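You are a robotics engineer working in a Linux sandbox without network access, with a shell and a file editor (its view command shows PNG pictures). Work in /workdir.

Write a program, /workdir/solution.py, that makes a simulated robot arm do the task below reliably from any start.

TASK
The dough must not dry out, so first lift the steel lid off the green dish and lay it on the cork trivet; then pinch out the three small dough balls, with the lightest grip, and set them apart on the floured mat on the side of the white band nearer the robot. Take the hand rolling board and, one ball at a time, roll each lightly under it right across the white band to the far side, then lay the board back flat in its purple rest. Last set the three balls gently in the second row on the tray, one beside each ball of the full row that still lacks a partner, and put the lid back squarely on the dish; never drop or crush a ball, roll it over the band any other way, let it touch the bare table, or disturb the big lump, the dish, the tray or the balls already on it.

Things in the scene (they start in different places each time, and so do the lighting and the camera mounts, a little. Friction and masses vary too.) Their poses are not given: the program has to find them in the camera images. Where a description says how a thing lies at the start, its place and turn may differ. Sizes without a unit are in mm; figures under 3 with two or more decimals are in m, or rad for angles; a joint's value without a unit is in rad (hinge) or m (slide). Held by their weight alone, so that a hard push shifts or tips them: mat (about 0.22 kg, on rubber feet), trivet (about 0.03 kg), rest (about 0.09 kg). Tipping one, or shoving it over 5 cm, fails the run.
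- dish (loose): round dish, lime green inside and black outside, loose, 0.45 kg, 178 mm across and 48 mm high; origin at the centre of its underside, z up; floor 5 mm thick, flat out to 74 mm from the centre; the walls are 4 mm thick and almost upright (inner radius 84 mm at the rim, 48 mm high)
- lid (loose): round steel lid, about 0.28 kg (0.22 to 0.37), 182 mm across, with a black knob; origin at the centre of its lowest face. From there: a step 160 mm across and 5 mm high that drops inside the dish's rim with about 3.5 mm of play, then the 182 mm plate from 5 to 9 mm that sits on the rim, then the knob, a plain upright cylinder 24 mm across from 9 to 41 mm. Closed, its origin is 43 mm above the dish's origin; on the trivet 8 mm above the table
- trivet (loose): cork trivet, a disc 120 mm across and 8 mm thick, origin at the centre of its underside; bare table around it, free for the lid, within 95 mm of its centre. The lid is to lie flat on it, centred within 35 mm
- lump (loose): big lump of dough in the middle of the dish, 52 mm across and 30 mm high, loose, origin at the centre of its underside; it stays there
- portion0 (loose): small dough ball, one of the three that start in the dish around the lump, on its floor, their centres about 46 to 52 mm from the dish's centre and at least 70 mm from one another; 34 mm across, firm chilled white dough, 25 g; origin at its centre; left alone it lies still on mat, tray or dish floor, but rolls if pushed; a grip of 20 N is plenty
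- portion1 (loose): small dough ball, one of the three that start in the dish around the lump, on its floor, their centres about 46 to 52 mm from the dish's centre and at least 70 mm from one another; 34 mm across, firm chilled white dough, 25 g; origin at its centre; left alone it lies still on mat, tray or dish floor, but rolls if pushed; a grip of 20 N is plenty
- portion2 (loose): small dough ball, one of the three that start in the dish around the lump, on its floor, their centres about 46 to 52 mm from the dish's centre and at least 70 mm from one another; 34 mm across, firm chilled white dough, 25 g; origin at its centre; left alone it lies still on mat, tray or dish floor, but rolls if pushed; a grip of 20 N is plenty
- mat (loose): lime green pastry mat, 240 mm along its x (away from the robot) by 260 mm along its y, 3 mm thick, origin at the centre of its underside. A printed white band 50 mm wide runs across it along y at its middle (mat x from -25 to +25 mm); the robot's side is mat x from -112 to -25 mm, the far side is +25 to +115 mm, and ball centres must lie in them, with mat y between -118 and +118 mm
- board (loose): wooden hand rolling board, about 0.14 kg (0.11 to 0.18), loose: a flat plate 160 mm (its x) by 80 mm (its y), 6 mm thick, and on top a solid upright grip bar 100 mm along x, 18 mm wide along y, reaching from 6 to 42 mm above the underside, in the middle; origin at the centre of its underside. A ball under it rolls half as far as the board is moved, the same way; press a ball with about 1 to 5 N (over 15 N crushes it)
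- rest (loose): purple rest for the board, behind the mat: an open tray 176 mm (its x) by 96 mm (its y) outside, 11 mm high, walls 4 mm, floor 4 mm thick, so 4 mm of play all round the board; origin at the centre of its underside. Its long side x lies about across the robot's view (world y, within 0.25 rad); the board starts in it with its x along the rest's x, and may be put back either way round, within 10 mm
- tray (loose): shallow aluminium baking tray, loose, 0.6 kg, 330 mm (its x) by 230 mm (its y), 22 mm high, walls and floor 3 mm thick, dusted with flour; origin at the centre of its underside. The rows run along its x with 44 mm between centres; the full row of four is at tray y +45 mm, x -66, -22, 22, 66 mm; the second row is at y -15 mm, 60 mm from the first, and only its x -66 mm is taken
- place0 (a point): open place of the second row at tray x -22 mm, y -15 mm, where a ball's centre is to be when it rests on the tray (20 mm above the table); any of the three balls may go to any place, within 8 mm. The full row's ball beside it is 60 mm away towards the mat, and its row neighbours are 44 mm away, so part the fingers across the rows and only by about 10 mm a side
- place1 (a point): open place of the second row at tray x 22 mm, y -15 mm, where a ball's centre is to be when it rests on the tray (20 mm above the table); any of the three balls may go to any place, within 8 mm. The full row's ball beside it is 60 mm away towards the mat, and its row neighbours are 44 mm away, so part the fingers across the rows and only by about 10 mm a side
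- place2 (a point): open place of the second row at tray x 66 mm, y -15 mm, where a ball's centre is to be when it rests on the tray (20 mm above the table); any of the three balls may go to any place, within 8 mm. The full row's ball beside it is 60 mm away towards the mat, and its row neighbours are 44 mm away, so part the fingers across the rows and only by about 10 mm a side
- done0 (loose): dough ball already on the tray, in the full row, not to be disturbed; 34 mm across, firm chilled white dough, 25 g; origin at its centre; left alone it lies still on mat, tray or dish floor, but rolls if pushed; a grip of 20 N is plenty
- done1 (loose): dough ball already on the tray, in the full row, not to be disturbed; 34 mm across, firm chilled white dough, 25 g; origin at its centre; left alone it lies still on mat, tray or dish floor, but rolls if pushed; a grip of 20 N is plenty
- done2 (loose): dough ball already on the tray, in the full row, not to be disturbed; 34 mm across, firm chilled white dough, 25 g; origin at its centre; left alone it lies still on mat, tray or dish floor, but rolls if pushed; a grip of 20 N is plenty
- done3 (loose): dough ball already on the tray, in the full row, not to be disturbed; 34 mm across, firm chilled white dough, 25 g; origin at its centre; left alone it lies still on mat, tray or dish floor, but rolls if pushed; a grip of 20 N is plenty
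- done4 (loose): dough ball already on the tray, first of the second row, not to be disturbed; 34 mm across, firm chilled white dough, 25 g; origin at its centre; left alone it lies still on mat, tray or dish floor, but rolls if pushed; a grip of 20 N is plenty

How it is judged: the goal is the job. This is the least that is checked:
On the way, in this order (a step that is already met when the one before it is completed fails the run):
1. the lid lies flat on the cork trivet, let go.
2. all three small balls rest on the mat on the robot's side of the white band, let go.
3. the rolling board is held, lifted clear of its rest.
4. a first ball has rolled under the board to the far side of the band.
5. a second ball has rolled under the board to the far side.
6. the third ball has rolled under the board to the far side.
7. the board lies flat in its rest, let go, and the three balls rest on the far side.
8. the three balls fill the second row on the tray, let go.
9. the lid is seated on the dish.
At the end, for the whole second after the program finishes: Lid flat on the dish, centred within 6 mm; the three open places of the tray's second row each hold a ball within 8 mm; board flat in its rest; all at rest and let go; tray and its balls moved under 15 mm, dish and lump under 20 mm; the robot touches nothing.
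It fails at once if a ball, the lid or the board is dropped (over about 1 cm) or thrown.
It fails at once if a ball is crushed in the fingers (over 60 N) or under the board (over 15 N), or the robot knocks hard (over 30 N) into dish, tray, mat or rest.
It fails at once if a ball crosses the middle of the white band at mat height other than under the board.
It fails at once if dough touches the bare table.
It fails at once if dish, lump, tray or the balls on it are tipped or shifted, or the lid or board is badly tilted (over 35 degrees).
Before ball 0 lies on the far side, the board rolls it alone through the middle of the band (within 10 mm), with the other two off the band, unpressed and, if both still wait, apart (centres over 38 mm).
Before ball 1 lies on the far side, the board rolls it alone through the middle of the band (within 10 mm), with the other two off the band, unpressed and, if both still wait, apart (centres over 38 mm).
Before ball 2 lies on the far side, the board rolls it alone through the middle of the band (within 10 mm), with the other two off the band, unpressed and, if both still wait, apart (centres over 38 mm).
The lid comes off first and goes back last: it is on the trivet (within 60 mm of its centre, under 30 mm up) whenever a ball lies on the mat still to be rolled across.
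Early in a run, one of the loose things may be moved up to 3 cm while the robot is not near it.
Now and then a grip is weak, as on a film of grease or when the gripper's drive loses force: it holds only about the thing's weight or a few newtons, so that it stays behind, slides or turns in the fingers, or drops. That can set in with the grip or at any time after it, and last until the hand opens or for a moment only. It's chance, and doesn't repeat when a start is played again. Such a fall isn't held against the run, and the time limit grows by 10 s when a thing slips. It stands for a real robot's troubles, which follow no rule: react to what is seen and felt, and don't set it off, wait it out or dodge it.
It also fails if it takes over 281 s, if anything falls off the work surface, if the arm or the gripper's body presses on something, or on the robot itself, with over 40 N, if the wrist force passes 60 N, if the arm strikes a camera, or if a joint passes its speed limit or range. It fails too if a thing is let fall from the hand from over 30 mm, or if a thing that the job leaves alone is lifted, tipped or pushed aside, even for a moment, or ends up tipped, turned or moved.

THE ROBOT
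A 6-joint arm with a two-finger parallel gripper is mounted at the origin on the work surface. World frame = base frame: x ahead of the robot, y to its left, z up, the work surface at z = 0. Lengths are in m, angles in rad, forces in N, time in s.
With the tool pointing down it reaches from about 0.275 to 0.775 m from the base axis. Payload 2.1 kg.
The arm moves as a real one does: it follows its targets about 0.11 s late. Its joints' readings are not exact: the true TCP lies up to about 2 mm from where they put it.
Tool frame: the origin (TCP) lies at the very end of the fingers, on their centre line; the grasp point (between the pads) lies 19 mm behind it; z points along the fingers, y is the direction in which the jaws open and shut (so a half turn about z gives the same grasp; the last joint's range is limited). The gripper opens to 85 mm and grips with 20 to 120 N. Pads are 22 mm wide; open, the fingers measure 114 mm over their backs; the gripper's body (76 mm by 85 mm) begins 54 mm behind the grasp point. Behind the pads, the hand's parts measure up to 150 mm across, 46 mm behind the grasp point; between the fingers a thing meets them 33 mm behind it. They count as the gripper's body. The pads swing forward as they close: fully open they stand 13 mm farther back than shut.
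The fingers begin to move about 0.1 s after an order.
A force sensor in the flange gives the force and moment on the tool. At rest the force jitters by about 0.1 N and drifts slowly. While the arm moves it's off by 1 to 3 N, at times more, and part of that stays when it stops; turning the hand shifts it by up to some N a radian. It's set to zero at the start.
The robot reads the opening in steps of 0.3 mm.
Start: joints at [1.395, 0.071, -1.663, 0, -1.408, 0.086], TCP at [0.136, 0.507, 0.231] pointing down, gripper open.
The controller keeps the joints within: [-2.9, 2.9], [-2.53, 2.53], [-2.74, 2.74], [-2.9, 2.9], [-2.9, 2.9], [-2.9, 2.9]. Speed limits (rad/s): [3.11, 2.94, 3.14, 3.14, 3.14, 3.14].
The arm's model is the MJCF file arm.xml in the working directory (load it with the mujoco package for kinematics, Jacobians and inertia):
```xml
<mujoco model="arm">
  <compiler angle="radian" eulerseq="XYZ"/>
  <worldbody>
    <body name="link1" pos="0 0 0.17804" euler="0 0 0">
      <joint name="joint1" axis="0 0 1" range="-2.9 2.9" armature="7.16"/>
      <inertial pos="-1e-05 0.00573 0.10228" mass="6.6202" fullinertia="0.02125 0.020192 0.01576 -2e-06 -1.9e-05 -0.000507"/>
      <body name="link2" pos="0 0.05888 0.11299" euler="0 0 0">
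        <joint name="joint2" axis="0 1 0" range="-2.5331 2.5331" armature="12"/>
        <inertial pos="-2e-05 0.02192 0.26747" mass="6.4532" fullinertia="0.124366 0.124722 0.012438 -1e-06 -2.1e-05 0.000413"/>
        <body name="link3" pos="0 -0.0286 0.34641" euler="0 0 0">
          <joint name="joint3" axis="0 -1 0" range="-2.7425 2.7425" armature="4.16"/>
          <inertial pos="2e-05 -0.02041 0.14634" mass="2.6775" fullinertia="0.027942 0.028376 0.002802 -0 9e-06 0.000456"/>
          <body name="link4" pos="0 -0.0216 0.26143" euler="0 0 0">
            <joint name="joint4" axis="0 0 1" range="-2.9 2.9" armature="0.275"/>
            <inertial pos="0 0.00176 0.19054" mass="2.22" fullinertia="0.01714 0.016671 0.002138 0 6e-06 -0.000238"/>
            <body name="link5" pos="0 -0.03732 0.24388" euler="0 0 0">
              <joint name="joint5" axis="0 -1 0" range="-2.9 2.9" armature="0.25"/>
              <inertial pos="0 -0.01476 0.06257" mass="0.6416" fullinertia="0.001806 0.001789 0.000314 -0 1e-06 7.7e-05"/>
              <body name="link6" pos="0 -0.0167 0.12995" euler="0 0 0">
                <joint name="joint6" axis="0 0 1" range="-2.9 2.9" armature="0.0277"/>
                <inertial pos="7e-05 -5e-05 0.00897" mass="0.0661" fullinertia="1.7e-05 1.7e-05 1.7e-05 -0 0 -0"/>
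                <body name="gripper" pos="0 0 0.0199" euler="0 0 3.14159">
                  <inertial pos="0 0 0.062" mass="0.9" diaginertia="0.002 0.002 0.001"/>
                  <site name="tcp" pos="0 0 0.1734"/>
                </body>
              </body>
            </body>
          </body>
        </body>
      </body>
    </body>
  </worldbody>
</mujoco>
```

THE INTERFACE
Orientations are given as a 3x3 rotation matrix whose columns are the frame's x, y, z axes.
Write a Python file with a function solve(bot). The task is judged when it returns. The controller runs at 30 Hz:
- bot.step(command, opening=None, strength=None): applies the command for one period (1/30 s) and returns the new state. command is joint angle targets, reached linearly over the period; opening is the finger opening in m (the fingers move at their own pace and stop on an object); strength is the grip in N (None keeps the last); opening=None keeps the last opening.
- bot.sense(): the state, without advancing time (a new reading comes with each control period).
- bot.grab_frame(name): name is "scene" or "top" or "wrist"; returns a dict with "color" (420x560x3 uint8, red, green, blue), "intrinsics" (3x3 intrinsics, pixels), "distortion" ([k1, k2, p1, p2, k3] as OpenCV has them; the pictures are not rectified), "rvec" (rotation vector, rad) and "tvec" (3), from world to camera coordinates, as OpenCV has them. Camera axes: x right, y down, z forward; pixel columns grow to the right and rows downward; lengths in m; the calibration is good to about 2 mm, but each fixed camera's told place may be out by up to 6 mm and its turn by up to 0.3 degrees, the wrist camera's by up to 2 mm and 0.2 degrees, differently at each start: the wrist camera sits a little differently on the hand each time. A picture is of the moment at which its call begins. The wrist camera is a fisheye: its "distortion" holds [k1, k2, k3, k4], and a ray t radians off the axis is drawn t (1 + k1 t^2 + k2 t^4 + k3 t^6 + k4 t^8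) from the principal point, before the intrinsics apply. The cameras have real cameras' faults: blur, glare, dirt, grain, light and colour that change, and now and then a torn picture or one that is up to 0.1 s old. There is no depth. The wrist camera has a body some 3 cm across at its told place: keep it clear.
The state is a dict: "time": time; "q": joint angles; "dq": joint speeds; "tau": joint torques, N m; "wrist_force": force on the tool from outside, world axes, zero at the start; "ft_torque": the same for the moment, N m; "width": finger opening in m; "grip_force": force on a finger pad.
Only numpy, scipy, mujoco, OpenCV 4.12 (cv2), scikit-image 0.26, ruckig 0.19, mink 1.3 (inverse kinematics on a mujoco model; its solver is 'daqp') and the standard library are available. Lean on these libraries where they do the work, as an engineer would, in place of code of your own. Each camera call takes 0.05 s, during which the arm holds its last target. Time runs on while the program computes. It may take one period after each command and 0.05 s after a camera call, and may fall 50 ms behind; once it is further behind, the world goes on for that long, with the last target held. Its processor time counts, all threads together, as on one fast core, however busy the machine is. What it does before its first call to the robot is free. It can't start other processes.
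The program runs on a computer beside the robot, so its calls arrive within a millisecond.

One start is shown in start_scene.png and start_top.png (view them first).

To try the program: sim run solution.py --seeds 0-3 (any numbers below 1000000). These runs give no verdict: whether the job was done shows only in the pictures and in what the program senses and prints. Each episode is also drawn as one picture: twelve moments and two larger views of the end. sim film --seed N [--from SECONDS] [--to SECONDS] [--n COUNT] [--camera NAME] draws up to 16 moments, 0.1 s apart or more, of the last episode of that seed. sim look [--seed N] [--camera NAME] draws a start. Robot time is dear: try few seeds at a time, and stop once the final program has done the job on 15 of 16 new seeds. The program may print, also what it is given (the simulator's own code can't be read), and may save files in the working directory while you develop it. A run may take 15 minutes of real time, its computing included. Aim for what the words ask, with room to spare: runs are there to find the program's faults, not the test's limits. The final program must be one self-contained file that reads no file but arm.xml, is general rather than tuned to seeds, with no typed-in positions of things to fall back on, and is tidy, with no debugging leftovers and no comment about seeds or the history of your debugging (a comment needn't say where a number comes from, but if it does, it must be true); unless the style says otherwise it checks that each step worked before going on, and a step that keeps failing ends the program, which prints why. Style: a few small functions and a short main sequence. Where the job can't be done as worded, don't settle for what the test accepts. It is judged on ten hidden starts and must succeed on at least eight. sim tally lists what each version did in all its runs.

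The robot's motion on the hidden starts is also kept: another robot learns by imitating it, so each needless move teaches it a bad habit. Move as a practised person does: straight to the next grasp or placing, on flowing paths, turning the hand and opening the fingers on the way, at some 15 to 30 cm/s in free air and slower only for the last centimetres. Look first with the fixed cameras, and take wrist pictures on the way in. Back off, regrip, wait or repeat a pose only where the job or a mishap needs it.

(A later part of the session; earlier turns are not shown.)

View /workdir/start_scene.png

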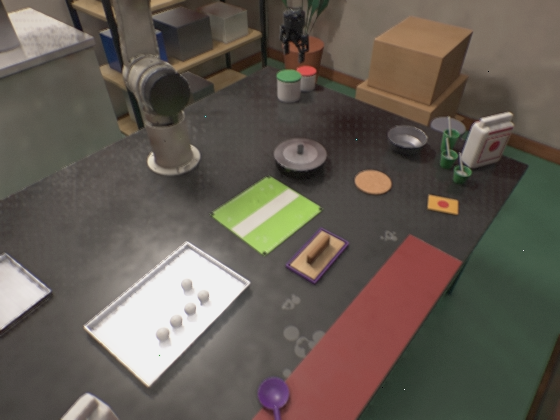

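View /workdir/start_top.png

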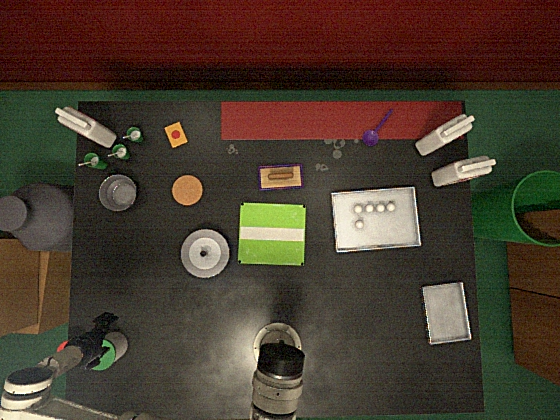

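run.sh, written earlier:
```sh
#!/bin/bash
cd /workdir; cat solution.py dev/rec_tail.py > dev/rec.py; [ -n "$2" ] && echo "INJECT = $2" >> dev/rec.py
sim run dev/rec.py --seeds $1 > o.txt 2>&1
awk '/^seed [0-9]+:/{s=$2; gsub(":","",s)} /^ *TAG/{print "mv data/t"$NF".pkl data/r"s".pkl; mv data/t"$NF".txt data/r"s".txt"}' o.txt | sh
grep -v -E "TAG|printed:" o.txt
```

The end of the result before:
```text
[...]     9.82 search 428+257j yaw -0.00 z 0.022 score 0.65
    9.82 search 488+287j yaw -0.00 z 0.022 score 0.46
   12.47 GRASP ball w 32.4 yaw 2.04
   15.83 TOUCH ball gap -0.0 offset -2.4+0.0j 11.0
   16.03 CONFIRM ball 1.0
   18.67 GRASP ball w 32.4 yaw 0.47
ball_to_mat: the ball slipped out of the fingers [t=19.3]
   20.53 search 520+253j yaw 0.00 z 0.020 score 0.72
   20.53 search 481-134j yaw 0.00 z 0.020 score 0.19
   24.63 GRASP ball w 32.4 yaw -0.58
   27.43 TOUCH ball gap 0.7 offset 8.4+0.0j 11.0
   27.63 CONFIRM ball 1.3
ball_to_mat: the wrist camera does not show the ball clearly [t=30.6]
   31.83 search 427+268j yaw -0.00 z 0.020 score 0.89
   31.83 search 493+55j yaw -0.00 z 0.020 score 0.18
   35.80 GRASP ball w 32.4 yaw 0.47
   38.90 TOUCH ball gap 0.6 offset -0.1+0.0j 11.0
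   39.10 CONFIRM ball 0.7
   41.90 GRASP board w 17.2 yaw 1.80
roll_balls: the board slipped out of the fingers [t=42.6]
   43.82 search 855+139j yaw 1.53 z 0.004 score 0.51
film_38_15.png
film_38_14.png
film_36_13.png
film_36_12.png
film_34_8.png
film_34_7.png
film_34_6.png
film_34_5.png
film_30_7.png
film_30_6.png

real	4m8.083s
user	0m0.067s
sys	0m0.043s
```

```bash
cd /workdir && head -60 data/r14.txt; echo ......; tail -30 data/r14.txt; echo; grep -v spot data/r15.txt
```

View /workdir/pics/film_38_14.png

```text
    0.20 search 473-44j yaw 0.00 z 0.000 score 0.92
    0.20 search 459-311j yaw -0.10 z 0.000 score 0.80
    0.20 search 400+265j yaw 0.00 z 0.043 score 0.94
    0.20 search 715-10j yaw 1.82 z 0.004 score 0.72
    0.20 search 600+390j yaw 0.00 z 0.000 score 0.90
    1.52 spot lid     402.0  257.9 yaw -0.000 off  7.3 dz  -0.0 q 1.00 d 0.24 hyaw 1.31  
    1.93 spot trivet  604.6  383.4 yaw -0.000 off  8.0 dz  -0.0 q 1.00 d 0.23 hyaw 1.31  
    1.93 spot lid     403.1  257.3 yaw -0.000 off  1.3 dz   0.0 q 1.00 d 0.13 hyaw 1.31  
    2.82 spot lid     404.1  257.3 yaw -0.000 off  1.0 dz  -0.0 q 1.00 d 0.08 hyaw 1.31  
    3.20 spot trivet  606.6  383.7 yaw -0.000 off  2.0 dz  -0.0 q 0.98 d 0.18 hyaw 1.31  
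    3.20 spot lid     403.3  257.8 yaw  0.001 off  0.2 dz  -0.0 q 1.00 d 0.08 hyaw 1.31  
    3.20 spot lid     403.2  257.6 yaw  0.001 off  0.2 dz  -0.5 q 1.00 d 0.08 hyaw 1.31 free 
    3.20 GRASP lid w 23.0 yaw 1.31
    3.88 spot lid     441.6  271.4 yaw  0.000 off 11.8 dz -15.5 q 0.61 d 0.09 hyaw 1.31 free 
    3.88 spot trivet  607.5  385.3 yaw -0.000 off  1.9 dz  -0.0 q 1.00 d 0.13 hyaw 1.31  
    3.88 spot dish    443.8  210.0 yaw -0.000 off 61.9 dz  -0.0 q 0.04 d 0.15 hyaw 1.31  NONE
uncover: the lid slipped out of the fingers [t=3.9]
    5.17 search 474+285j yaw 0.00 z 0.044 score 0.47
    5.17 spot lid     472.1  284.4 yaw  0.000 off  2.3 dz  -1.6 q 1.00 d 0.13 hyaw 1.31 free 
    5.35 spot trivet  605.9  385.6 yaw -0.000 off  1.6 dz  -0.0 q 1.00 d 0.06 hyaw 1.31  
    5.35 spot lid     472.3  284.4 yaw  0.000 off  0.2 dz   0.3 q 0.97 d 0.13 hyaw 1.31 free 
    5.53 spot trivet  605.8  385.4 yaw -0.000 off  0.2 dz  -0.0 q 1.00 d 0.07 hyaw 1.31  
    5.53 spot lid     472.3  284.4 yaw  0.000 off  0.0 dz   0.0 q 0.91 d 0.13 hyaw 1.31 free 
    7.55 spot lid     472.6  283.9 yaw  0.000 off  0.6 dz   0.1 q 1.00 d 0.08 hyaw 1.31 free 
    8.03 spot trivet  606.5  384.6 yaw -0.000 off  1.0 dz  -0.0 q 1.00 d 0.10 hyaw 1.31  
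    8.03 spot lid     472.5  284.0 yaw  0.000 off  0.2 dz  -0.3 q 1.00 d 0.08 hyaw 1.31 free 
    8.03 spot lid     472.5  284.0 yaw  0.000 off  0.0 dz  -0.0 q 1.00 d 0.08 hyaw 1.31 free 
    8.03 GRASP lid w 23.0 yaw 1.31
    8.42 spot lid     475.7  286.4 yaw -0.000 off  0.1 dz   0.1 q 1.00 d 0.08 hyaw 1.31 free 
    8.42 spot trivet  607.1  385.3 yaw -0.000 off  0.9 dz  -0.0 q 1.00 d 0.10 hyaw 1.31  
    8.42 spot dish    381.6  242.6 yaw -0.000 off 26.9 dz  -0.0 q 0.09 d 0.18 hyaw 1.31  NONE
    8.83 spot lid     545.5  338.2 yaw -0.001 off  0.1 dz   0.2 q 0.91 d 0.08 hyaw 1.31 free 
    8.83 spot trivet  607.0  387.0 yaw -0.000 off  1.8 dz  -0.0 q 0.48 d 0.04 hyaw 1.31  
    8.83 spot dish    469.1  284.1 yaw -0.000 off 70.3 dz  -0.0 q 0.40 d 0.17 hyaw 1.31  NONE
    9.45 TOUCH lid gap 15.4 offset -0.4-0.2j -18.2
    9.65 spot lid     602.0  382.2 yaw  0.000 off  7.0 dz   0.0 q 0.60 d 0.09 hyaw 1.31  
    9.65 CONFIRM lid 7.0
    9.82 search 449+290j yaw -0.00 z 0.000 score 0.49
    9.82 search 443+335j yaw -0.00 z 0.022 score 0.86
    9.82 search 428+257j yaw -0.00 z 0.022 score 0.65
    9.82 search 488+287j yaw -0.00 z 0.022 score 0.46
   10.17 spot dish    470.1  285.1 yaw -0.000 off 21.7 dz   0.0 q 0.28 d 0.24 hyaw 1.32  NONE
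   10.17 spot ball    428.1  257.3 yaw -0.000 off  0.0 dz   0.0 q 0.00 d 0.29 hyaw 1.32  NONE
   10.17 spot ball    488.1  287.3 yaw -0.000 off  0.0 dz   0.0 q 0.00 d 0.23 hyaw 1.32  NONE
   10.17 spot ball    443.1  335.3 yaw -0.000 off  0.0 dz   0.0 q 0.00 d 0.23 hyaw 1.32  NONE
   10.58 spot dish    469.5  284.1 yaw  0.000 off 21.4 dz  -0.0 q 0.56 d 0.17 hyaw 1.50  
   10.58 spot ball    428.1  257.3 yaw -0.000 off  0.0 dz   0.0 q 0.00 d 0.22 hyaw 1.50  NONE
   10.58 spot ball    481.4  285.8 yaw -0.000 off  6.8 dz  -0.0 q 0.44 d 0.17 hyaw 1.50  NONE
   10.58 spot ball    447.6  329.4 yaw  0.000 off  7.5 dz  -0.0 q 0.52 d 0.15 hyaw 1.50  
   10.77 spot dish    469.2  283.4 yaw  0.000 off 21.3 dz  -0.0 q 0.63 d 0.15 hyaw 1.60  
   10.77 spot ball    428.1  257.3 yaw -0.000 off  0.0 dz   0.0 q 0.00 d 0.18 hyaw 1.60  NONE
   10.77 spot ball    480.7  287.7 yaw -0.000 off  7.4 dz  -0.0 q 0.76 d 0.14 hyaw 1.60  
   10.77 spot ball    447.1  328.0 yaw  0.000 off  8.3 dz  -0.0 q 0.93 d 0.11 hyaw 1.60  
   12.22 spot ball    447.8  325.7 yaw  0.000 off  2.5 dz  -0.0 q 0.79 d 0.09 hyaw 2.04  
   12.47 GRASP ball w 32.4 yaw 2.04
   13.63 spot dish    470.5  283.1 yaw -0.000 off  1.3 dz  -0.0 q 0.88 d 0.06 hyaw 2.04  
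   13.63 spot ball    434.4  264.3 yaw  0.000 off  9.4 dz  -0.0 q 1.00 d 0.04 hyaw 2.04  
   13.63 spot ball    478.6  285.4 yaw -0.000 off  3.1 dz   0.0 q 0.45 d 0.07 hyaw 2.04  NONE
   14.02 spot dish    471.9  282.2 yaw -0.000 off  1.6 dz  -0.0 q 0.97 d 0.11 hyaw 2.04  
   14.02 spot ball    436.0  263.4 yaw -0.000 off  1.8 dz  -0.0 q 1.00 d 0.07 hyaw 2.04  
......
   33.03 spot dish    468.8  283.2 yaw  0.000 off  0.6 dz  -0.0 q 0.95 d 0.03 hyaw 0.09  
   33.03 spot ball    432.6  264.0 yaw -0.000 off  0.2 dz  -0.0 q 1.00 d 0.05 hyaw 0.09  
   35.55 spot ball    432.8  263.3 yaw -0.000 off  0.7 dz  -0.0 q 0.84 d 0.08 hyaw 0.47  
   35.80 GRASP ball w 32.4 yaw 0.47
   37.30 spot dish    471.7  283.0 yaw  0.000 off  2.9 dz   0.0 q 0.92 d 0.20 hyaw 0.47  
   37.30 spot ball    430.0   25.4 yaw -0.000 off  1.5 dz  -0.0 q 0.95 d 0.10 hyaw 0.47  
   37.30 spot ball    424.1  -50.5 yaw  0.001 off  0.5 dz  -0.0 q 0.96 d 0.16 hyaw 0.47  
   37.30 spot mat     478.0  -53.6 yaw -0.055 off  0.6 dz  -0.0 q 0.86 d 0.14 hyaw 0.47  
   37.68 spot ball    431.3   25.4 yaw -0.000 off  1.2 dz  -0.0 q 1.00 d 0.09 hyaw 0.47  
   37.68 spot ball    425.1  -51.1 yaw  0.001 off  1.2 dz  -0.0 q 0.81 d 0.08 hyaw 0.47  
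   37.68 spot mat     479.5  -54.1 yaw -0.055 off  1.5 dz   0.0 q 0.92 d 0.04 hyaw 0.47  
   38.90 TOUCH ball gap 0.6 offset -0.1+0.0j 11.0
   39.10 spot ball    423.5 -126.8 yaw -0.000 off  0.7 dz  -0.0 q 0.94 d 0.08 hyaw 0.47  
   39.10 CONFIRM ball 0.7
   40.22 spot rest    716.1  -10.6 yaw  1.794 off  1.2 dz   0.0 q 0.94 d 0.12 hyaw 1.00  
   40.22 spot board   714.2  -10.5 yaw  1.802 off  0.9 dz   0.0 q 1.00 d 0.12 hyaw 1.00  
   40.60 spot rest    715.3  -11.1 yaw  1.791 off  0.9 dz   0.0 q 0.96 d 0.07 hyaw 1.45  
   40.60 spot board   713.6  -10.6 yaw  1.803 off  0.6 dz  -0.0 q 1.00 d 0.07 hyaw 1.45  
   41.52 spot board   713.3  -10.2 yaw  1.805 off  0.5 dz  -0.0 q 0.94 d 0.08 hyaw 1.80  
   41.90 spot rest    715.2  -11.1 yaw  1.798 off  0.1 dz   0.0 q 1.00 d 0.08 hyaw 1.80  
   41.90 spot board   714.7   -9.9 yaw  1.804 off  1.0 dz  -0.0 q 1.00 d 0.08 hyaw 1.80  
   41.90 spot board   714.6  -10.8 yaw  1.805 off  0.9 dz  -3.4 q 1.00 d 0.08 hyaw 1.80 free 
   41.90 GRASP board w 17.2 yaw 1.80
roll_balls: the board slipped out of the fingers [t=42.6]
   43.82 search 855+139j yaw 1.53 z 0.004 score 0.51
   43.82 spot board   850.9  123.9 yaw  1.556 off 15.4 dz   9.1 q 0.52 d 0.22 hyaw 1.26 free 
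   44.92 spot rest    708.2  -12.1 yaw  1.775 off  7.1 dz   0.0 q 1.00 d 0.11 hyaw 1.36  
   44.92 spot board   854.8  129.2 yaw  1.549 off  9.6 dz  12.7 q 0.55 d 0.13 hyaw 1.36 free 
   45.33 spot rest    709.4  -11.4 yaw  1.784 off  1.4 dz   0.0 q 0.78 d 0.21 hyaw 1.46  
   45.33 spot board   860.9  135.4 yaw  1.553 off  7.1 dz  13.1 q 0.52 d 0.06 hyaw 1.46 free 
    0.20 search 464-62j yaw 0.00 z 0.000 score 0.91
    0.20 search 448-445j yaw 0.31 z 0.000 score 0.94
    0.20 search 375+295j yaw 0.00 z 0.043 score 0.90
    0.20 search 690-95j yaw 1.32 z 0.004 score 0.72
    0.20 search 575+415j yaw 0.00 z 0.000 score 0.92
    3.08 GRASP lid w 23.0 yaw 1.31
uncover: the lid slipped out of the fingers [t=3.7]
    4.97 search 388+294j yaw 0.00 z 0.044 score 0.41
    8.04 GRASP lid w 23.0 yaw 1.31
   10.22 TOUCH lid gap 0.2 offset -1.0+2.0j -19.5
   10.43 CONFIRM lid 0.1
   10.59 search 383+293j yaw 0.00 z 0.000 score 0.92
   10.59 search 329+284j yaw 0.00 z 0.022 score 0.95
   10.59 search 398+344j yaw 0.00 z 0.022 score 0.94
   10.59 search 407+257j yaw 0.00 z 0.022 score 0.69
   13.01 GRASP ball w 32.4 yaw 0.26
   15.78 TOUCH ball gap 0.4 offset -0.0+0.0j 11.0
   15.97 CONFIRM ball 2.0
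   18.71 GRASP ball w 32.4 yaw 1.15
ball_to_mat: the ball slipped out of the fingers [t=19.4]
   20.57 search 399+340j yaw 0.00 z 0.020 score 0.78
   20.57 search 468-68j yaw 0.00 z 0.020 score 0.17
   22.44 GRASP ball w 32.4 yaw 1.20
   25.57 TOUCH ball gap 0.5 offset -2.2+0.0j 11.0
   25.77 CONFIRM ball 2.6
   28.48 GRASP ball w 32.4 yaw 2.15
   31.57 TOUCH ball gap 0.5 offset -0.8+0.0j 11.0
   31.77 CONFIRM ball 2.1
   34.48 GRASP board w 17.2 yaw 1.32
roll_balls: the board slipped out of the fingers [t=35.2]
   36.39 search 677-98j yaw 1.33 z 0.004 score 0.51
   41.06 GRASP board w 17.7 yaw 1.32
   43.04 TOUCH board gap -0.5 offset -0.9+2.0j -15.8
   43.24 CONFIRM board 0.6
roll_balls: a ball has yet to cross the band [t=43.2]
   46.44 GRASP board w 17.2 yaw 1.32
   48.86 TOUCH board gap 0.4 offset 0.2+1.6j -11.0
   53.96 TOUCH board gap 0.5 offset 0.2+1.6j -11.0
   59.06 TOUCH board gap 0.4 offset 0.2+1.6j -11.0
   64.72 TOUCH board gap 0.3 offset 0.2+1.6j -11.0
   64.92 CONFIRM board 0.0
   68.03 GRASP ball w 32.4 yaw 0.31
   71.03 TOUCH ball gap -0.5 offset 0.6+0.0j 11.0
   71.22 CONFIRM ball 1.9
   74.22 GRASP ball w 32.4 yaw 0.25
   77.42 TOUCH ball gap -0.6 offset -1.9+0.0j 11.0
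   77.62 CONFIRM ball 1.9
   80.83 GRASP ball w 32.4 yaw 0.26
   84.26 TOUCH ball gap -0.7 offset -1.7+0.0j 11.0
   84.46 CONFIRM ball 2.1
   89.09 GRASP lid w 23.0 yaw 1.31
cover: the lid slipped out of the fingers [t=89.8]
   91.01 search 561+392j yaw 0.00 z 0.004 score 0.39
   92.58 GRASP lid w 23.0 yaw 1.31
   94.59 TOUCH lid gap 4.7 offset -0.3+2.0j -14.0
   96.16 TOUCH lid gap 0.9 offset -0.3+2.0j -14.0
   96.36 CONFIRM lid 0.2
Done.
```

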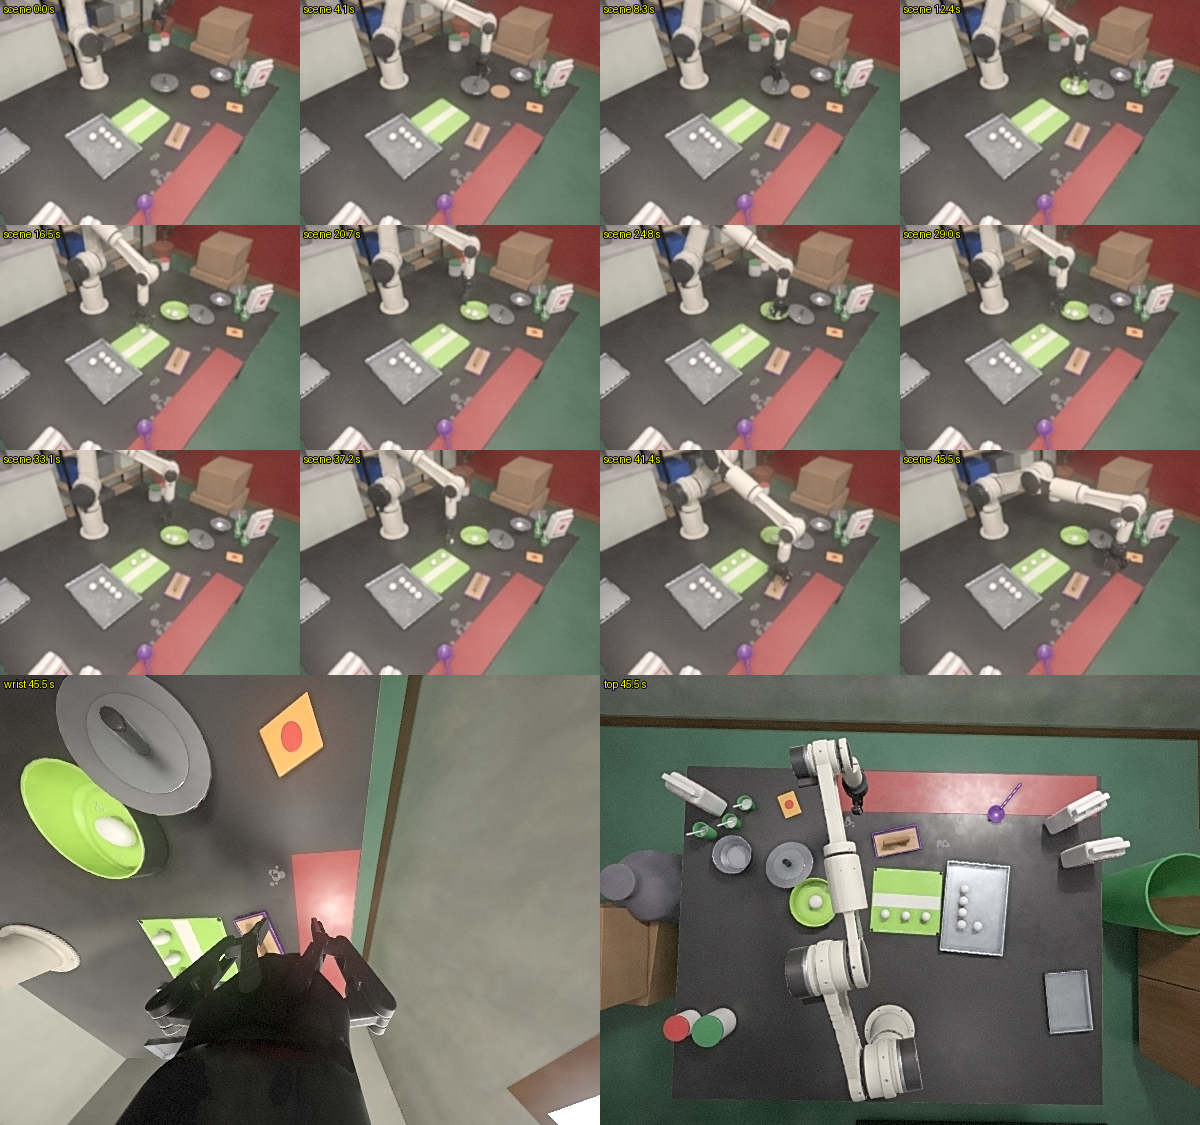

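```bash
cd /workdir && cat dev/ed.py && python3 - <<'EOF'
import sys; sys.path.insert(0,'dev')
from ed import Ed
e=Ed()
e.rep('''def search(shape, views, guess, reach, swing, cell, levels=(0.0,), allowed=None):
    """The best match in all the views together, which need not agree exactly. Gives pose and score."""''',
'''def search(shape, views, guess, reach, swing, cell, levels=(0.0,), likely=lambda xy: 1):
    """The best likely match in all the views together, which need not agree exactly. Gives pose and score."""''')
e.rep('''        total = np.where(allowed(places) if allowed else True, total / (2 * len(views)), -1)
''','''        total = total / (2 * len(views)) * likely(places)
''')
e.rep('''def yaw_range(*places):''','''def in_reach(xy):
    return (abs(xy) > 0.26) & (abs(xy) < 0.79)


def yaw_range(*places):''')
e.rep('''        def allowed(xy):
            free = [abs(xy - other.pose.xy) > 0.16 for other in self.things]
            return np.all([abs(xy) > 0.26, abs(xy) < 0.8, *free], 0)
''','''        def likely(xy):
            return np.all([in_reach(xy), *(abs(xy - other.pose.xy) > 0.16 for other in self.things)], 0)
''')
e.rep('0.6, swing, cell, allowed=allowed)','0.6, swing, cell, likely=likely)')
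e.rep('''        def allowed(xy):
            apart =''','''        def likely(xy):
            apart =''')
e.rep('0.06, 0, 0.003, allowed=allowed)','0.06, 0, 0.003, likely=likely)')
e.rep('''        def allowed(xy):
            known = self.dough_around(ball) + self.false_balls + [(self.lid.pose.xy, KNOB.width)]
            return np.all([abs(xy) > 0.27, abs(xy) < 0.78] + [abs(xy - at) > radius + 0.012 for at, radius in known], 0)

        def on_white(xy):
            return inside(seen_from(self.tray.pose, xy), 0.165, 0.115) | inside(seen_from(self.mat.pose, xy), 0.025, 0.13)
''','''        def likely(xy):
            known = self.dough_around(ball) + self.false_balls + [(self.lid.pose.xy, KNOB.width)]
            return np.all([in_reach(xy), *(abs(xy - at) > radius + 0.012 for at, radius in known)], 0)

        def on_white(xy):
            on_band = inside(seen_from(self.mat.pose, xy), 0.025, 0.13)
            return on_band | inside(seen_from(self.tray.pose, xy), 0.165, 0.115)
''')
e.rep('''0.4, 0, 0.003, allowed=allowed),''','''0.4, 0, 0.003, likely=likely),''')
e.rep('''allowed=lambda xy: allowed(xy) & on_white(xy))]''','''likely=lambda xy: likely(xy) & on_white(xy))]''')
e.rep('''        if thing in self.balls:
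            return self.find_ball_again(thing, views)
''','''        def likely(xy):
            return in_reach(xy) * (1 - (abs(xy - guess.xy) / 0.3) ** 2)

        if thing in self.balls:
            return self.find_ball_again(thing, views)
''')
e.rep('0.2, swing, 0.005, levels)[0]','0.2, swing, 0.005, levels, likely)[0]')
e.rep('''    """Fly in, grip the thing and start up with it. Things in `also` are looked at on the way."""''',
'''    """Fly in, grip the thing and start up with it. Things in `also` are looked at on the way.

    The hand goes straight up to `clear`, so that it does not drag a thing that has stayed behind.
    """''')
e.rep('''    grasp(arm, lid, lambda: (lid.pose.xy, yaw), lid.pose.z + 0.058, 0.068, 0.092, also)''',
'''    clear = max(lid.pose.z + 0.045, 0.068)
    grasp(arm, lid, lambda: (lid.pose.xy, yaw), lid.pose.z + 0.058, clear, clear + 0.018, also)''')
e.rep('0.060, 0.028, 0.076, [rest])','0.060, 0.049, 0.076, [rest])')
e.save()
EOF
grep -n allowed solution.py; awk 'length>120{print FILENAME": "FNR}' solution.py; python3 -m pyflakes solution.py 2>&1 | head; time dev/run.sh 14 "[('lid',0,0.0,.5,.001),('lid',2,0.0,.5,.001),('board',0,0.0,.5,.001),('ball',4,0.0,.5,.001)]"; grep -v spot data/r14.txt
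```

```text
class Ed:
    def __init__(s,p='solution.py'): s.p=p; s.s=open(p).read()
    def rep(s,a,b):
        assert s.s.count(a)==1,(s.s.count(a),a); s.s=s.s.replace(a,b)
    def between(s,a,b,new):
        i=s.s.index(a); j=s.s.index(b,i) if b else len(s.s); s.s=s.s[:i]+new+s.s[j:]
    def save(s): open(s.p,'w').write(s.s)
seed 14: ran (89.88 s, 1.34 s of it while the program computed)
  peaks (forces smoothed over 0.04 s; joint_speed as a share of its limit): {'wrist_N': 7.12, 'joint_speed': 0.57}
    uncover: the lid slipped out of the fingers [t=3.8]
    roll_balls: the board slipped out of the fingers [t=30.3]
    roll_balls: the board slipped out of the fingers [t=34.0]
    cover: the lid slipped out of the fingers [t=78.2]
    cover: the lid slipped out of the fingers [t=81.5]
    Done.
seed 14 drawn, picture: /workdir/pics/film_39_14.png
1 run
    0.20 search 473-44j yaw 0.00 z 0.000 score 0.92
    0.20 search 459-311j yaw -0.10 z 0.000 score 0.80
    0.20 search 400+265j yaw 0.00 z 0.043 score 0.94
    0.20 search 715-10j yaw 1.82 z 0.004 score 0.72
    0.20 search 600+390j yaw 0.00 z 0.000 score 0.90
    3.18 GRASP lid w 23.0 yaw 1.31
uncover: the lid slipped out of the fingers [t=3.8]
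    5.07 search 402+257j yaw 0.00 z 0.044 score 0.46
    6.70 GRASP lid w 23.0 yaw 1.31
    9.38 TOUCH lid gap -0.5 offset -0.7-0.3j -14.0
    9.58 CONFIRM lid 0.2
    9.75 search 403+256j yaw -0.00 z 0.000 score 0.90
    9.75 search 361+232j yaw -0.00 z 0.022 score 0.96
    9.75 search 391+316j yaw -0.00 z 0.022 score 0.86
    9.75 search 448+247j yaw -0.00 z 0.022 score 0.79
   12.60 GRASP ball w 32.4 yaw 0.68
   15.07 TOUCH ball gap 0.4 offset -0.8+0.0j 11.0
   15.27 CONFIRM ball 0.7
   17.83 GRASP ball w 32.4 yaw 1.78
   20.80 TOUCH ball gap 0.5 offset -2.0+0.0j 11.0
   21.00 CONFIRM ball 0.9
   23.60 GRASP ball w 32.4 yaw 2.78
   26.63 TOUCH ball gap 0.5 offset 1.0+0.0j 11.0
   26.83 CONFIRM ball 0.6
   29.67 GRASP board w 17.2 yaw 1.79
roll_balls: the board slipped out of the fingers [t=30.3]
   31.52 search 716-9j yaw 1.83 z 0.004 score 0.55
   33.46 GRASP board w 17.2 yaw 1.79
roll_balls: the board slipped out of the fingers [t=34.0]
   35.21 search 712-10j yaw 1.78 z 0.004 score 0.59
   37.10 GRASP board w 17.2 yaw 1.79
   39.88 TOUCH board gap 0.1 offset -0.2-0.9j -11.0
   44.95 TOUCH board gap 0.2 offset -0.2-0.9j -11.0
   50.08 TOUCH board gap 0.1 offset -0.2-0.9j -11.0
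   56.15 TOUCH board gap -0.0 offset -0.2-0.9j -11.0
   56.35 CONFIRM board 0.1
   59.15 GRASP ball w 32.4 yaw -0.10
   61.65 TOUCH ball gap -0.4 offset -0.2+0.0j 11.0
   61.85 CONFIRM ball 0.5
   64.38 GRASP ball w 32.4 yaw -0.09
   67.15 TOUCH ball gap -0.5 offset -1.6+0.0j 11.0
   67.35 CONFIRM ball 0.8
   70.12 GRASP ball w 32.4 yaw -0.09
   73.15 TOUCH ball gap -0.5 offset -1.7+0.0j 11.0
   73.35 CONFIRM ball 0.9
   77.58 GRASP lid w 23.0 yaw 1.31
cover: the lid slipped out of the fingers [t=78.2]
   79.47 search 604+389j yaw 0.00 z 0.004 score 0.44
   81.03 GRASP lid w 23.0 yaw 1.31
cover: the lid slipped out of the fingers [t=81.5]
   82.75 search 603+392j yaw -0.00 z 0.004 score 0.46
   84.32 GRASP lid w 23.0 yaw 1.31
   86.97 TOUCH lid gap 0.5 offset -0.6-0.3j -14.0
   87.17 CONFIRM lid 0.4
Done.

real	4m17.665s
user	0m0.057s
sys	0m0.051s
```

```bash
cd /workdir && cat dev/plot.py; python3 dev/plot.py 14 32.6-34.3 t; python3 dev/plot.py 14 80.2-81.8 t;  python3 dev/plot.py 14 36.3-38 t
```

```text
import pickle,sys,cv2,numpy as np
sys.path.insert(0,'dev'); from probe import fk
log,st=pickle.load(open(f'data/r{sys.argv[1]}.pkl','rb'))
T=np.array([s[1]['time'] for s in st]); P=np.array([fk(s[1]['q'])[0] for s in st]); C=np.array([fk(s[0])[0] for s in st])
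F=np.array([s[1]['wrist_force'] for s in st]); M=np.array([s[1]['ft_torque'] for s in st]); W=np.array([[s[1]['width']*1e3,s[1]['grip_force']] for s in st])
V=np.linalg.norm(np.gradient(P,T,axis=0),axis=1)
if len(sys.argv)>3 and sys.argv[3]=='t':
    for r in sys.argv[2].split(','):
        a,b=map(float,r.split('-'))
        for i in np.where((T>=a)&(T<=b))[0]: print(f'{T[i]:.2f} cz {C[i,2]*1e3:.2f} p',np.round(P[i]*1e3,2),'F',np.round(F[i],1),'M',np.round(M[i],2),np.round(W[i],1))
        print()
    sys.exit()
a,b=map(float,sys.argv[2].split('-')); k=(T>=a)&(T<=b)
rows=[('z cmd/meas mm',np.c_[C[:,2],P[:,2]]*1e3),('speed',V[:,None]),('Fz',F[:,2:]),('Fxy',F[:,:2]),('M',M),('w,grip',W)]
im=np.full((200*len(rows),1800,3),255,np.uint8); X=lambda t:60+(t-a)/(b-a)*1730
for r,(n,Y) in enumerate(rows):
    Y=Y[k]; lo,hi=Y.min(),Y.max()+1e-6; y=lambda v:r*200+190-(v-lo)/(hi-lo)*175
    for v in np.linspace(lo,hi,6): cv2.line(im,(60,int(y(v))),(1800,int(y(v))),(220,)*3); cv2.putText(im,f'{v:.2f}',(0,int(y(v))),0,.4,(0,0,0))
    for c in range(Y.shape[1]): cv2.polylines(im,[np.int32(np.c_[X(T[k]),y(Y[:,c])])],False,[(200,0,0),(0,0,220),(0,150,0)][c],1,cv2.LINE_AA)
    cv2.putText(im,n,(70,r*200+20),0,.5,(0,0,0))
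for t in np.arange(np.ceil(a),b,max(1,int((b-a)/25))): cv2.line(im,(int(X(t)),0),(int(X(t)),1200),(225,)*3); cv2.putText(im,f'{t:.0f}',(int(X(t)),1198),0,.4,(0,0,0))
cv2.imwrite('p.png',im)
32.61 cz 46.45 p [710.55 -11.21  54.58] F [ 1.   0.2 -0.2] M [ 0.01 -0.04 -0.  ] [50.1  0. ]
32.64 cz 42.66 p [711.42 -10.94  51.47] F [-0.2  0.   0.1] M [ 0.01 -0.03 -0.01] [50.1  0. ]
32.67 cz 38.73 p [712.   -10.76  48.48] F [-0.1  0.4 -0.6] M [0.02 0.01 0.01] [50.1  0. ]
32.71 cz 34.76 p [712.66 -10.65  45.74] F [ 0.3 -0.3  0.3] M [ 0.   -0.01  0.01] [50.1  0. ]
32.74 cz 30.87 p [713.21 -10.59  42.86] F [0.4 1.  0. ] M [ 0.01 -0.01  0.  ] [50.1  0. ]
32.77 cz 27.20 p [713.53 -10.55  39.68] F [-0.1  0.3 -0.2] M [ 0.01 -0.02 -0.  ] [50.1  0. ]
32.81 cz 23.86 p [713.62 -10.54  36.19] F [-0.4 -0.5 -0.5] M [-0.01 -0.02  0.  ] [50.1  0. ]
32.84 cz 20.98 p [713.57 -10.51  32.49] F [ 0.3  0.1 -0.5] M [0.   0.   0.01] [50.1  0. ]
32.88 cz 18.68 p [713.41 -10.5   28.77] F [ 0.2  0.4 -0.3] M [ 0.   -0.   -0.01] [50.1  0. ]
32.91 cz 17.04 p [713.18 -10.48  25.2 ] F [ 0.9 -0.2  0.1] M [-0.    0.01  0.02] [50.1  0. ]
32.94 cz 15.98 p [712.95 -10.47  22.03] F [ 1.1  0.1 -0.9] M [-0.  0. -0.] [50.1  0. ]
32.98 cz 15.37 p [712.73 -10.47  19.37] F [ 0.7 -0.3 -0.8] M [-0. -0. -0.] [50.1  0. ]
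33.01 cz 15.09 p [712.58 -10.44  17.37] F [ 0.5  0.2 -1.5] M [ 0.01 -0.   -0.  ] [50.1  0. ]
33.04 cz 15.00 p [712.51 -10.41  16.03] F [ 0.7  0.6 -0.6] M [-0.   -0.01 -0.01] [50.1  0. ]
33.08 cz 15.00 p [712.54 -10.39  15.28] F [ 0.8  0.5 -0.7] M [ 0.  0. -0.] [50.1  0. ]
33.16 cz 15.00 p [712.86 -10.33  15.03] F [ 0.4  0.4 -0.7] M [ 0.01 -0.02  0.  ] [48.5  0. ]
33.19 cz 15.00 p [712.91 -10.3   15.04] F [ 0.7 -0.2 -0.6] M [ 0. -0.  0.] [44.  0.]
33.23 cz 15.00 p [712.94 -10.29  15.03] F [ 0.5  0.3 -1. ] M [-0.   -0.01 -0.  ] [39.3  0. ]
33.26 cz 15.00 p [712.96 -10.28  15.03] F [ 0.6  0.4 -0.7] M [ 0.   -0.01 -0.  ] [34.3  0. ]
33.29 cz 15.00 p [712.97 -10.27  15.03] F [ 0.3  0.1 -0.9] M [ 0.01 -0.02 -0.  ] [29.4  0. ]
33.33 cz 15.00 p [712.98 -10.26  15.03] F [ 0.6  0.1 -1. ] M [ 0.01 -0.01 -0.  ] [24.1  0. ]
33.36 cz 15.00 p [712.92 -10.27  15.04] F [-3.8 -0.8  2. ] M [-0.15  0.71  0.01] [19.1  2.3]
33.39 cz 15.00 p [713.05 -10.26  15.08] F [-0.3  1.3  9.8] M [ 0.23 -0.21  0.  ] [17.7 24.5]
33.42 cz 15.00 p [713.05 -10.24  15.09] F [-0.7 -0.4  0.4] M [-0.05 -0.01  0.  ] [17.7 22.9]
33.46 cz 15.11 p [713.17 -10.23  15.21] F [ 0.6  0.2 -0.8] M [ 0.02 -0.08  0.  ] [17.2 58.6]
33.54 cz 15.89 p [713.15 -10.23  15.2 ] F [ 0.1 -0.1  1.2] M [ 0.03  0.04 -0.  ] [17.2 58.9]
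33.58 cz 16.89 p [713.16 -10.24  15.2 ] F [-0.4 -0.3  0.4] M [ 0.01 -0.    0.  ] [17.2 58.9]
33.61 cz 18.45 p [713.13 -10.24  15.25] F [ 0.4 -0.2 -2.9] M [ 0.01 -0.03  0.01] [17.5 30.5]
33.64 cz 20.70 p [712.9  -10.25  15.55] F [ 0.7  0.2 -1.9] M [ 0.   -0.02  0.  ] [17.7 10.8]
33.67 cz 23.67 p [712.56 -10.27  16.25] F [ 0.9  0.  -1.3] M [ 0.03 -0.16  0.01] [18.   5.3]
33.71 cz 27.27 p [712.18 -10.28  17.51] F [ 0.4  0.9 -0.8] M [ 0.03 -0.11 -0.01] [18.   4.6]
33.74 cz 31.37 p [711.91 -10.29  19.55] F [ 0.4  0.7 -1.7] M [ 0.02 -0.11 -0.02] [18.   4.3]
33.77 cz 35.84 p [711.83 -10.29  22.45] F [-0.  -0.6 -2. ] M [ 0.03 -0.1   0.  ] [18.   4.1]
33.81 cz 40.57 p [711.89 -10.3   26.13] F [-0.3 -1.1 -1.6] M [ 0.    0.02 -0.01] [18.   3.5]
33.84 cz 45.42 p [712.02 -10.29  30.43] F [-0.3 -0.2 -1.9] M [-0.01  0.04 -0.01] [18.   3.3]
33.88 cz 50.28 p [712.23 -10.27  35.21] F [-0.1 -0.7 -1.3] M [0.   0.04 0.01] [18.   2.5]
33.91 cz 55.01 p [712.35 -10.27  40.25] F [-0.  -0.4 -0.3] M [-0.    0.04  0.  ] [18.   1.9]
33.94 cz 59.49 p [712.29 -10.28  45.35] F [ 0.8  0.2 -1.2] M [ 0.03 -0.11 -0.  ] [17.7  1.9]
33.98 cz 63.60 p [711.94 -10.3   50.52] F [ 0.8  0.1 -0.3] M [ 0.01 -0.03 -0.01] [12.5  0. ]
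34.01 cz 67.22 p [711.17 -10.47  55.54] F [1.5 0.4 0.1] M [ 0.02 -0.05  0.01] [7.2 0. ]
34.04 cz 69.77 p [709.65 -10.87  60.11] F [2.2 0.5 0.5] M [ 0.02 -0.04  0.01] [1.9 0. ]
34.08 cz 71.45 p [707.35 -11.52  64.13] F [0.2 0.4 0.6] M [ 0.01 -0.04 -0.01] [0.3 0. ]
34.11 cz 72.49 p [704.52 -12.36  67.59] F [ 0.3  0.2 -0. ] M [ 0.02 -0.02 -0.  ] [0. 0.]
34.14 cz 73.09 p [701.48 -13.3   70.49] F [ 0.7  0.8 -1. ] M [ 0.01 -0.03 -0.  ] [0. 0.]
34.17 cz 73.36 p [698.46 -14.21  72.87] F [ 0.3  0.4 -0.5] M [-0.    0.01 -0.  ] [0. 0.]
34.21 cz 73.38 p [695.81 -15.03  74.72] F [ 0.4  1.  -0.3] M [-0.01  0.06 -0.  ] [0. 0.]
34.24 cz 73.52 p [694.04 -15.66  76.04] F [-0.9  0.7 -0.2] M [-0.01  0.05 -0.01] [0. 0.]
34.27 cz 73.92 p [693.11 -16.05  76.8 ] F [-0.1  0.7 -0.1] M [-0.02  0.02 -0.  ] [0. 0.]

80.22 cz 52.56 p [606.16 387.    61.15] F [-0.7 -1.2 -0.1] M [0.   0.   0.02] [56.  0.]
80.25 cz 48.76 p [606.66 387.27  58.19] F [-0.6 -0.7 -0.1] M [ 0.01 -0.01  0.01] [56.  0.]
80.28 cz 44.88 p [607.14 387.54  55.4 ] F [-0.5  0.2  0.9] M [ 0.   -0.01 -0.01] [56.  0.]
80.32 cz 40.97 p [607.47 387.74  52.52] F [-0.4 -1.   0.9] M [ 0.01 -0.    0.02] [56.  0.]
80.35 cz 37.16 p [607.65 387.84  49.4 ] F [-0.1 -0.4  0.8] M [ 0.01  0.01 -0.  ] [56.  0.]
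80.38 cz 33.56 p [607.74 387.88  45.97] F [0.2 0.8 1. ] M [-0.    0.   -0.01] [56.  0.]
80.42 cz 30.32 p [607.75 387.86  42.33] F [ 0.  -0.2  0. ] M [ 0.   -0.01  0.01] [56.  0.]
80.45 cz 27.54 p [607.68 387.78  38.56] F [-0.6 -0.3  0.1] M [0.01 0.   0.  ] [56.  0.]
80.48 cz 25.36 p [607.56 387.66  34.84] F [-0.4  0.5  0.5] M [-0.01  0.   -0.  ] [56.  0.]
80.52 cz 23.83 p [607.41 387.52  31.35] F [ 0.4 -0.8  0.2] M [ 0.    0.   -0.01] [56.  0.]
80.55 cz 22.85 p [607.25 387.36  28.26] F [-0.3 -0.5 -0.2] M [ 0.   -0.01  0.01] [56.  0.]
80.58 cz 22.30 p [607.1  387.23  25.76] F [ 0.3 -0.2  0.1] M [-0.    0.02  0.  ] [56.  0.]
80.62 cz 22.06 p [607.   387.14  23.9 ] F [-0.   0.7  0.2] M [-0.    0.   -0.01] [56.  0.]
80.65 cz 22.00 p [606.99 387.1   22.72] F [-0.4 -0.1 -0.1] M [-0.01  0.   -0.  ] [56.  0.]
80.73 cz 22.00 p [607.23 387.26  21.96] F [0.1 0.4 0.1] M [-0.   -0.01 -0.01] [54.6  0. ]
80.77 cz 22.00 p [607.3  387.31  21.94] F [-0.2  0.2 -0. ] M [-0.    0.01 -0.  ] [50.1  0. ]
80.80 cz 22.00 p [607.34 387.33  21.95] F [0.2 0.3 0.3] M [ 0.   -0.01 -0.  ] [45.2  0. ]
80.83 cz 22.00 p [607.36 387.33  21.94] F [0.1 0.2 0.2] M [0.   0.01 0.  ] [40.2  0. ]
80.87 cz 22.00 p [607.36 387.36  21.93] F [ 0.1 -0.2 -0.1] M [-0.01  0.   -0.  ] [35.2  0. ]
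80.90 cz 22.00 p [607.38 387.35  21.95] F [-0.2  0.1  0.5] M [ 0.   -0.01 -0.  ] [30.2  0. ]
80.93 cz 22.00 p [607.38 387.36  21.94] F [0.3 0.1 0.1] M [-0.01  0.    0.  ] [25.2  0. ]
80.97 cz 22.00 p [607.43 387.39  22.03] F [-0.4  1.8  5. ] M [ 0.3   0.21 -0.01] [23.3 22.5]
81.00 cz 22.00 p [607.43 387.4   22.05] F [-0.7  0.9  2.2] M [ 0.18  0.23 -0.  ] [23.3 22.2]
81.03 cz 22.11 p [607.44 387.4   22.08] F [-1.   0.6  3.2] M [0.13 0.27 0.  ] [23.  30.5]
81.12 cz 22.89 p [607.44 387.4   22.07] F [-1.1  0.4  2.6] M [ 0.12  0.28 -0.  ] [23.  30.4]
81.15 cz 23.89 p [607.45 387.4   22.08] F [ 0.1  0.2 -1.2] M [ 0.09  0.02 -0.  ] [23.  30.1]
81.18 cz 25.45 p [607.44 387.39  22.13] F [-0.1 -0.2 -3. ] M [ 0.02  0.03 -0.  ] [23.  29.9]
81.22 cz 27.70 p [607.32 387.3   22.44] F [ 0.3 -0.3 -1.6] M [ 0.01 -0.09 -0.  ] [23.5 11.3]
81.25 cz 30.69 p [607.07 387.07  23.15] F [ 0.6 -0.4 -1.6] M [ 0.02 -0.09  0.01] [23.5  7.9]
81.28 cz 34.33 p [606.75 386.82  24.43] F [ 0.1  0.1 -2. ] M [-0.01 -0.1  -0.01] [23.5  7.5]
81.32 cz 38.50 p [606.56 386.64  26.52] F [ 0.   0.1 -2.5] M [-0.03 -0.13  0.  ] [23.5  6.9]
81.35 cz 43.06 p [606.5  386.58  29.44] F [ 0.2  0.2 -1.3] M [-0.01 -0.06  0.01] [23.5  6.2]
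81.38 cz 47.91 p [606.54 386.62  33.17] F [-1.4  0.6 -1.6] M [ 0.04  0.13 -0.01] [23.5  5.3]
81.42 cz 52.90 p [606.66 386.71  37.58] F [-0.5  0.1 -1. ] M [ 0.05  0.14 -0.  ] [23.5  4.2]
81.45 cz 57.92 p [606.88 386.87  42.46] F [-0.8 -0.4 -0.7] M [0.04 0.14 0.  ] [23.5  2.7]
81.48 cz 62.85 p [607.12 387.04  47.69] F [-1.9  0.  -0. ] M [0.04 0.15 0.01] [23.   3.2]
81.52 cz 67.55 p [607.4  387.22  53.06] F [-0.5  0.1 -1.2] M [-0.01 -0.03  0.  ] [17.7  0. ]
81.55 cz 71.91 p [607.52 387.32  58.39] F [-0.2  0.5 -0.8] M [ 0.   -0.04 -0.01] [12.5  0. ]
81.58 cz 75.19 p [607.41 387.24  63.46] F [ 0.1  0.3 -0.4] M [ 0.01 -0.03 -0.  ] [6.9 0. ]
81.62 cz 77.52 p [607.05 386.97  68.14] F [ 0.7  0.4 -0.7] M [ 0. -0. -0.] [1.7 0. ]
81.65 cz 79.09 p [606.63 386.68  72.48] F [ 0.2  0.6 -1.1] M [ 0.01 -0.04 -0.01] [0.3 0. ]
81.68 cz 80.03 p [605.98 386.19  76.06] F [-0.1  0.1 -0.6] M [ 0.01 -0.03  0.01] [0. 0.]
81.72 cz 80.47 p [605.09 385.55  78.76] F [-0.2 -0.3 -0.1] M [-0.   -0.01  0.  ] [0. 0.]
81.75 cz 80.49 p [604.13 384.84  80.6 ] F [-0.8 -0.6  0.1] M [0.   0.01 0.  ] [0. 0.]
81.78 cz 80.64 p [603.28 384.21  81.69] F [-0.7 -0.3  0.2] M [-0.01  0.    0.  ] [0. 0.]

36.32 cz 38.73 p [713.55  -9.93  50.78] F [0.6 0.5 0.8] M [-0.01  0.   -0.  ] [50.1  0. ]
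36.35 cz 34.76 p [713.61  -9.93  47.36] F [-0.1  1.3  1.2] M [-0.02 -0.01 -0.01] [50.1  0. ]
36.38 cz 30.87 p [713.64  -9.93  43.68] F [-0.   1.  -0.2] M [ 0.01 -0.02  0.  ] [50.1  0. ]
36.42 cz 27.20 p [713.6   -9.93  39.78] F [0.3 0.7 0.9] M [ 0.01 -0.   -0.01] [50.1  0. ]
36.45 cz 23.86 p [713.52  -9.93  35.77] F [-0.4  0.5  0.2] M [-0.   -0.01 -0.  ] [50.1  0. ]
36.48 cz 20.98 p [713.38  -9.94  31.74] F [-0.5  1.1  0.2] M [ 0.   -0.01 -0.01] [50.1  0. ]
36.52 cz 18.68 p [713.19  -9.95  27.85] F [ 0.6  0.3 -0.2] M [0.01 0.01 0.01] [50.1  0. ]
36.55 cz 17.04 p [712.99  -9.96  24.27] F [ 0.2  0.3 -0.2] M [ 0.   -0.   -0.01] [50.1  0. ]
36.58 cz 15.98 p [712.79  -9.97  21.16] F [-0.6  0.4  0.4] M [ 0.    0.   -0.01] [50.1  0. ]
36.62 cz 15.37 p [712.62  -9.98  18.63] F [ 0.5 -0.3  0. ] M [0.   0.   0.01] [50.1  0. ]
36.65 cz 15.09 p [712.51  -9.98  16.78] F [-0.1 -0.  -0.9] M [ 0.01 -0.    0.01] [50.1  0. ]
36.68 cz 15.00 p [712.51  -9.99  15.59] F [ 0.4 -0.2 -1.1] M [0.   0.01 0.01] [50.1  0. ]
36.72 cz 15.00 p [712.58  -9.98  14.97] F [ 1.   0.3 -0.4] M [-0.    0.01  0.01] [50.1  0. ]
36.80 cz 15.00 p [712.93  -9.97  14.82] F [ 0.8  0.3 -0.4] M [ 0. -0.  0.] [48.5  0. ]
36.83 cz 15.00 p [712.98  -9.97  14.83] F [0.4 0.3 0. ] M [-0.    0.    0.01] [44.  0.]
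36.87 cz 15.00 p [713.    -9.96  14.83] F [0.6 0.4 0.1] M [ 0. -0.  0.] [39.3  0. ]
36.90 cz 15.00 p [713.01  -9.96  14.82] F [ 0.5  0.1 -0.4] M [-0.   -0.01  0.01] [34.3  0. ]
36.93 cz 15.00 p [713.03  -9.96  14.83] F [ 0.4  0.2 -0.2] M [0. 0. 0.] [29.4  0. ]
36.97 cz 15.00 p [713.04  -9.96  14.82] F [ 0.5  0.6 -0. ] M [-0. -0. -0.] [24.1  0. ]
37.00 cz 15.00 p [712.98  -9.97  14.84] F [-3.5 -0.5  2.6] M [-0.14  0.75  0.01] [19.1  2.2]
37.03 cz 15.00 p [713.09  -9.95  14.87] F [0.8 1.  6.1] M [ 0.14 -0.2   0.  ] [17.7 23.9]
37.07 cz 15.00 p [713.11  -9.93  14.92] F [ 0.8 -0.1 -1. ] M [-0.02 -0.06 -0.  ] [17.7 22.7]
37.10 cz 15.11 p [713.19  -9.92  15.  ] F [0.1 0.1 3.9] M [ 0.1   0.07 -0.  ] [17.2 59.5]
37.18 cz 15.89 p [713.19  -9.9   15.  ] F [ 0.9 -0.1 -1.7] M [ 0.01 -0.01  0.01] [17.2 58.5]
37.22 cz 16.89 p [713.18  -9.9   15.  ] F [ 0.7 -0.  -1.8] M [0.01 0.   0.01] [17.2 58.5]
37.25 cz 18.45 p [713.2   -9.9   15.14] F [ 0.5 -0.  -2.1] M [ 0.   -0.02  0.01] [17.2 58.5]
37.28 cz 20.70 p [713.    -9.9   15.51] F [ 0.4 -0.5 -2.3] M [ 0.01 -0.03  0.01] [17.2 58.5]
37.32 cz 23.67 p [712.63  -9.93  16.27] F [ 0.7 -0.5 -2.3] M [ 0.   -0.01  0.01] [17.2 58.5]
37.35 cz 27.27 p [712.21  -9.95  17.56] F [ 0.8  0.  -2.8] M [ 0. -0.  0.] [17.2 58.5]
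37.38 cz 31.37 p [711.88  -9.96  19.55] F [ 0.9 -0.3 -2.6] M [0.   0.02 0.02] [17.2 58.5]
37.42 cz 35.84 p [711.76  -9.98  22.39] F [ 0.3  0.3 -3.6] M [ 0.02 -0.    0.  ] [17.2 58.5]
37.45 cz 40.57 p [711.85  -9.97  26.02] F [ 1.   0.8 -2.8] M [ 0. -0. -0.] [17.2 58.5]
37.48 cz 45.42 p [712.08  -9.96  30.34] F [-0.6  0.1 -2.5] M [ 0.   -0.01 -0.  ] [17.2 58.5]
37.52 cz 50.28 p [712.33  -9.94  35.14] F [-0.5 -0.2 -2. ] M [ 0.   -0.02  0.  ] [17.2 58.5]
37.55 cz 55.01 p [712.47  -9.95  40.21] F [ 0.1 -0.7 -1.7] M [ 0.01 -0.04  0.01] [17.2 58.5]
37.58 cz 59.49 p [712.34  -9.95  45.31] F [ 0.6  0.5 -1.7] M [ 0.   -0.05  0.  ] [17.2 58.5]
37.62 cz 63.60 p [711.98  -9.97  50.47] F [ 0.4 -0.2 -2.9] M [ 0.03 -0.06 -0.  ] [17.2 58.5]
37.65 cz 67.22 p [711.23 -10.11  55.48] F [ 0.3  0.4 -1.6] M [ 0.03 -0.07  0.  ] [17.2 58.5]
37.68 cz 70.22 p [709.73 -10.49  60.06] F [ 2.3  1.  -1. ] M [ 0.02 -0.07  0.01] [17.2 58.5]
37.72 cz 72.49 p [707.36 -11.15  64.07] F [ 2.2  0.9 -1.6] M [ 0.03 -0.08  0.  ] [17.2 58.5]
37.75 cz 74.07 p [704.15 -12.09  67.53] F [ 2.  -0.  -1.3] M [ 0.04 -0.08  0.01] [17.2 58.5]
37.78 cz 75.09 p [699.85 -13.31  70.38] F [ 1.7  0.3 -1.2] M [ 0.03 -0.08  0.  ] [17.2 58.5]
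37.82 cz 75.66 p [694.73 -14.81  72.62] F [ 1.3 -0.5 -1.3] M [ 0.03 -0.06  0.01] [17.2 58.5]
37.85 cz 75.93 p [688.96 -16.56  74.3 ] F [ 1.4  0.6 -1.1] M [ 0.02 -0.08 -0.01] [17.2 58.5]
37.88 cz 76.00 p [682.41 -18.55  75.46] F [ 3.2 -0.5 -1.4] M [ 0.02 -0.05  0.01] [17.2 58.5]
37.92 cz 76.00 p [675.13 -20.76  76.23] F [ 2.5 -0.5 -1.4] M [ 0.03 -0.06 -0.  ] [17.2 58.5]
37.95 cz 76.00 p [667.27 -23.14  76.71] F [ 2.8  0.  -1.7] M [ 0.02 -0.05  0.  ] [17.2 58.5]
37.98 cz 76.00 p [658.97 -25.65  77.01] F [ 1.6  0.7 -1.2] M [ 0.01 -0.03 -0.01] [17.2 58.5]
```

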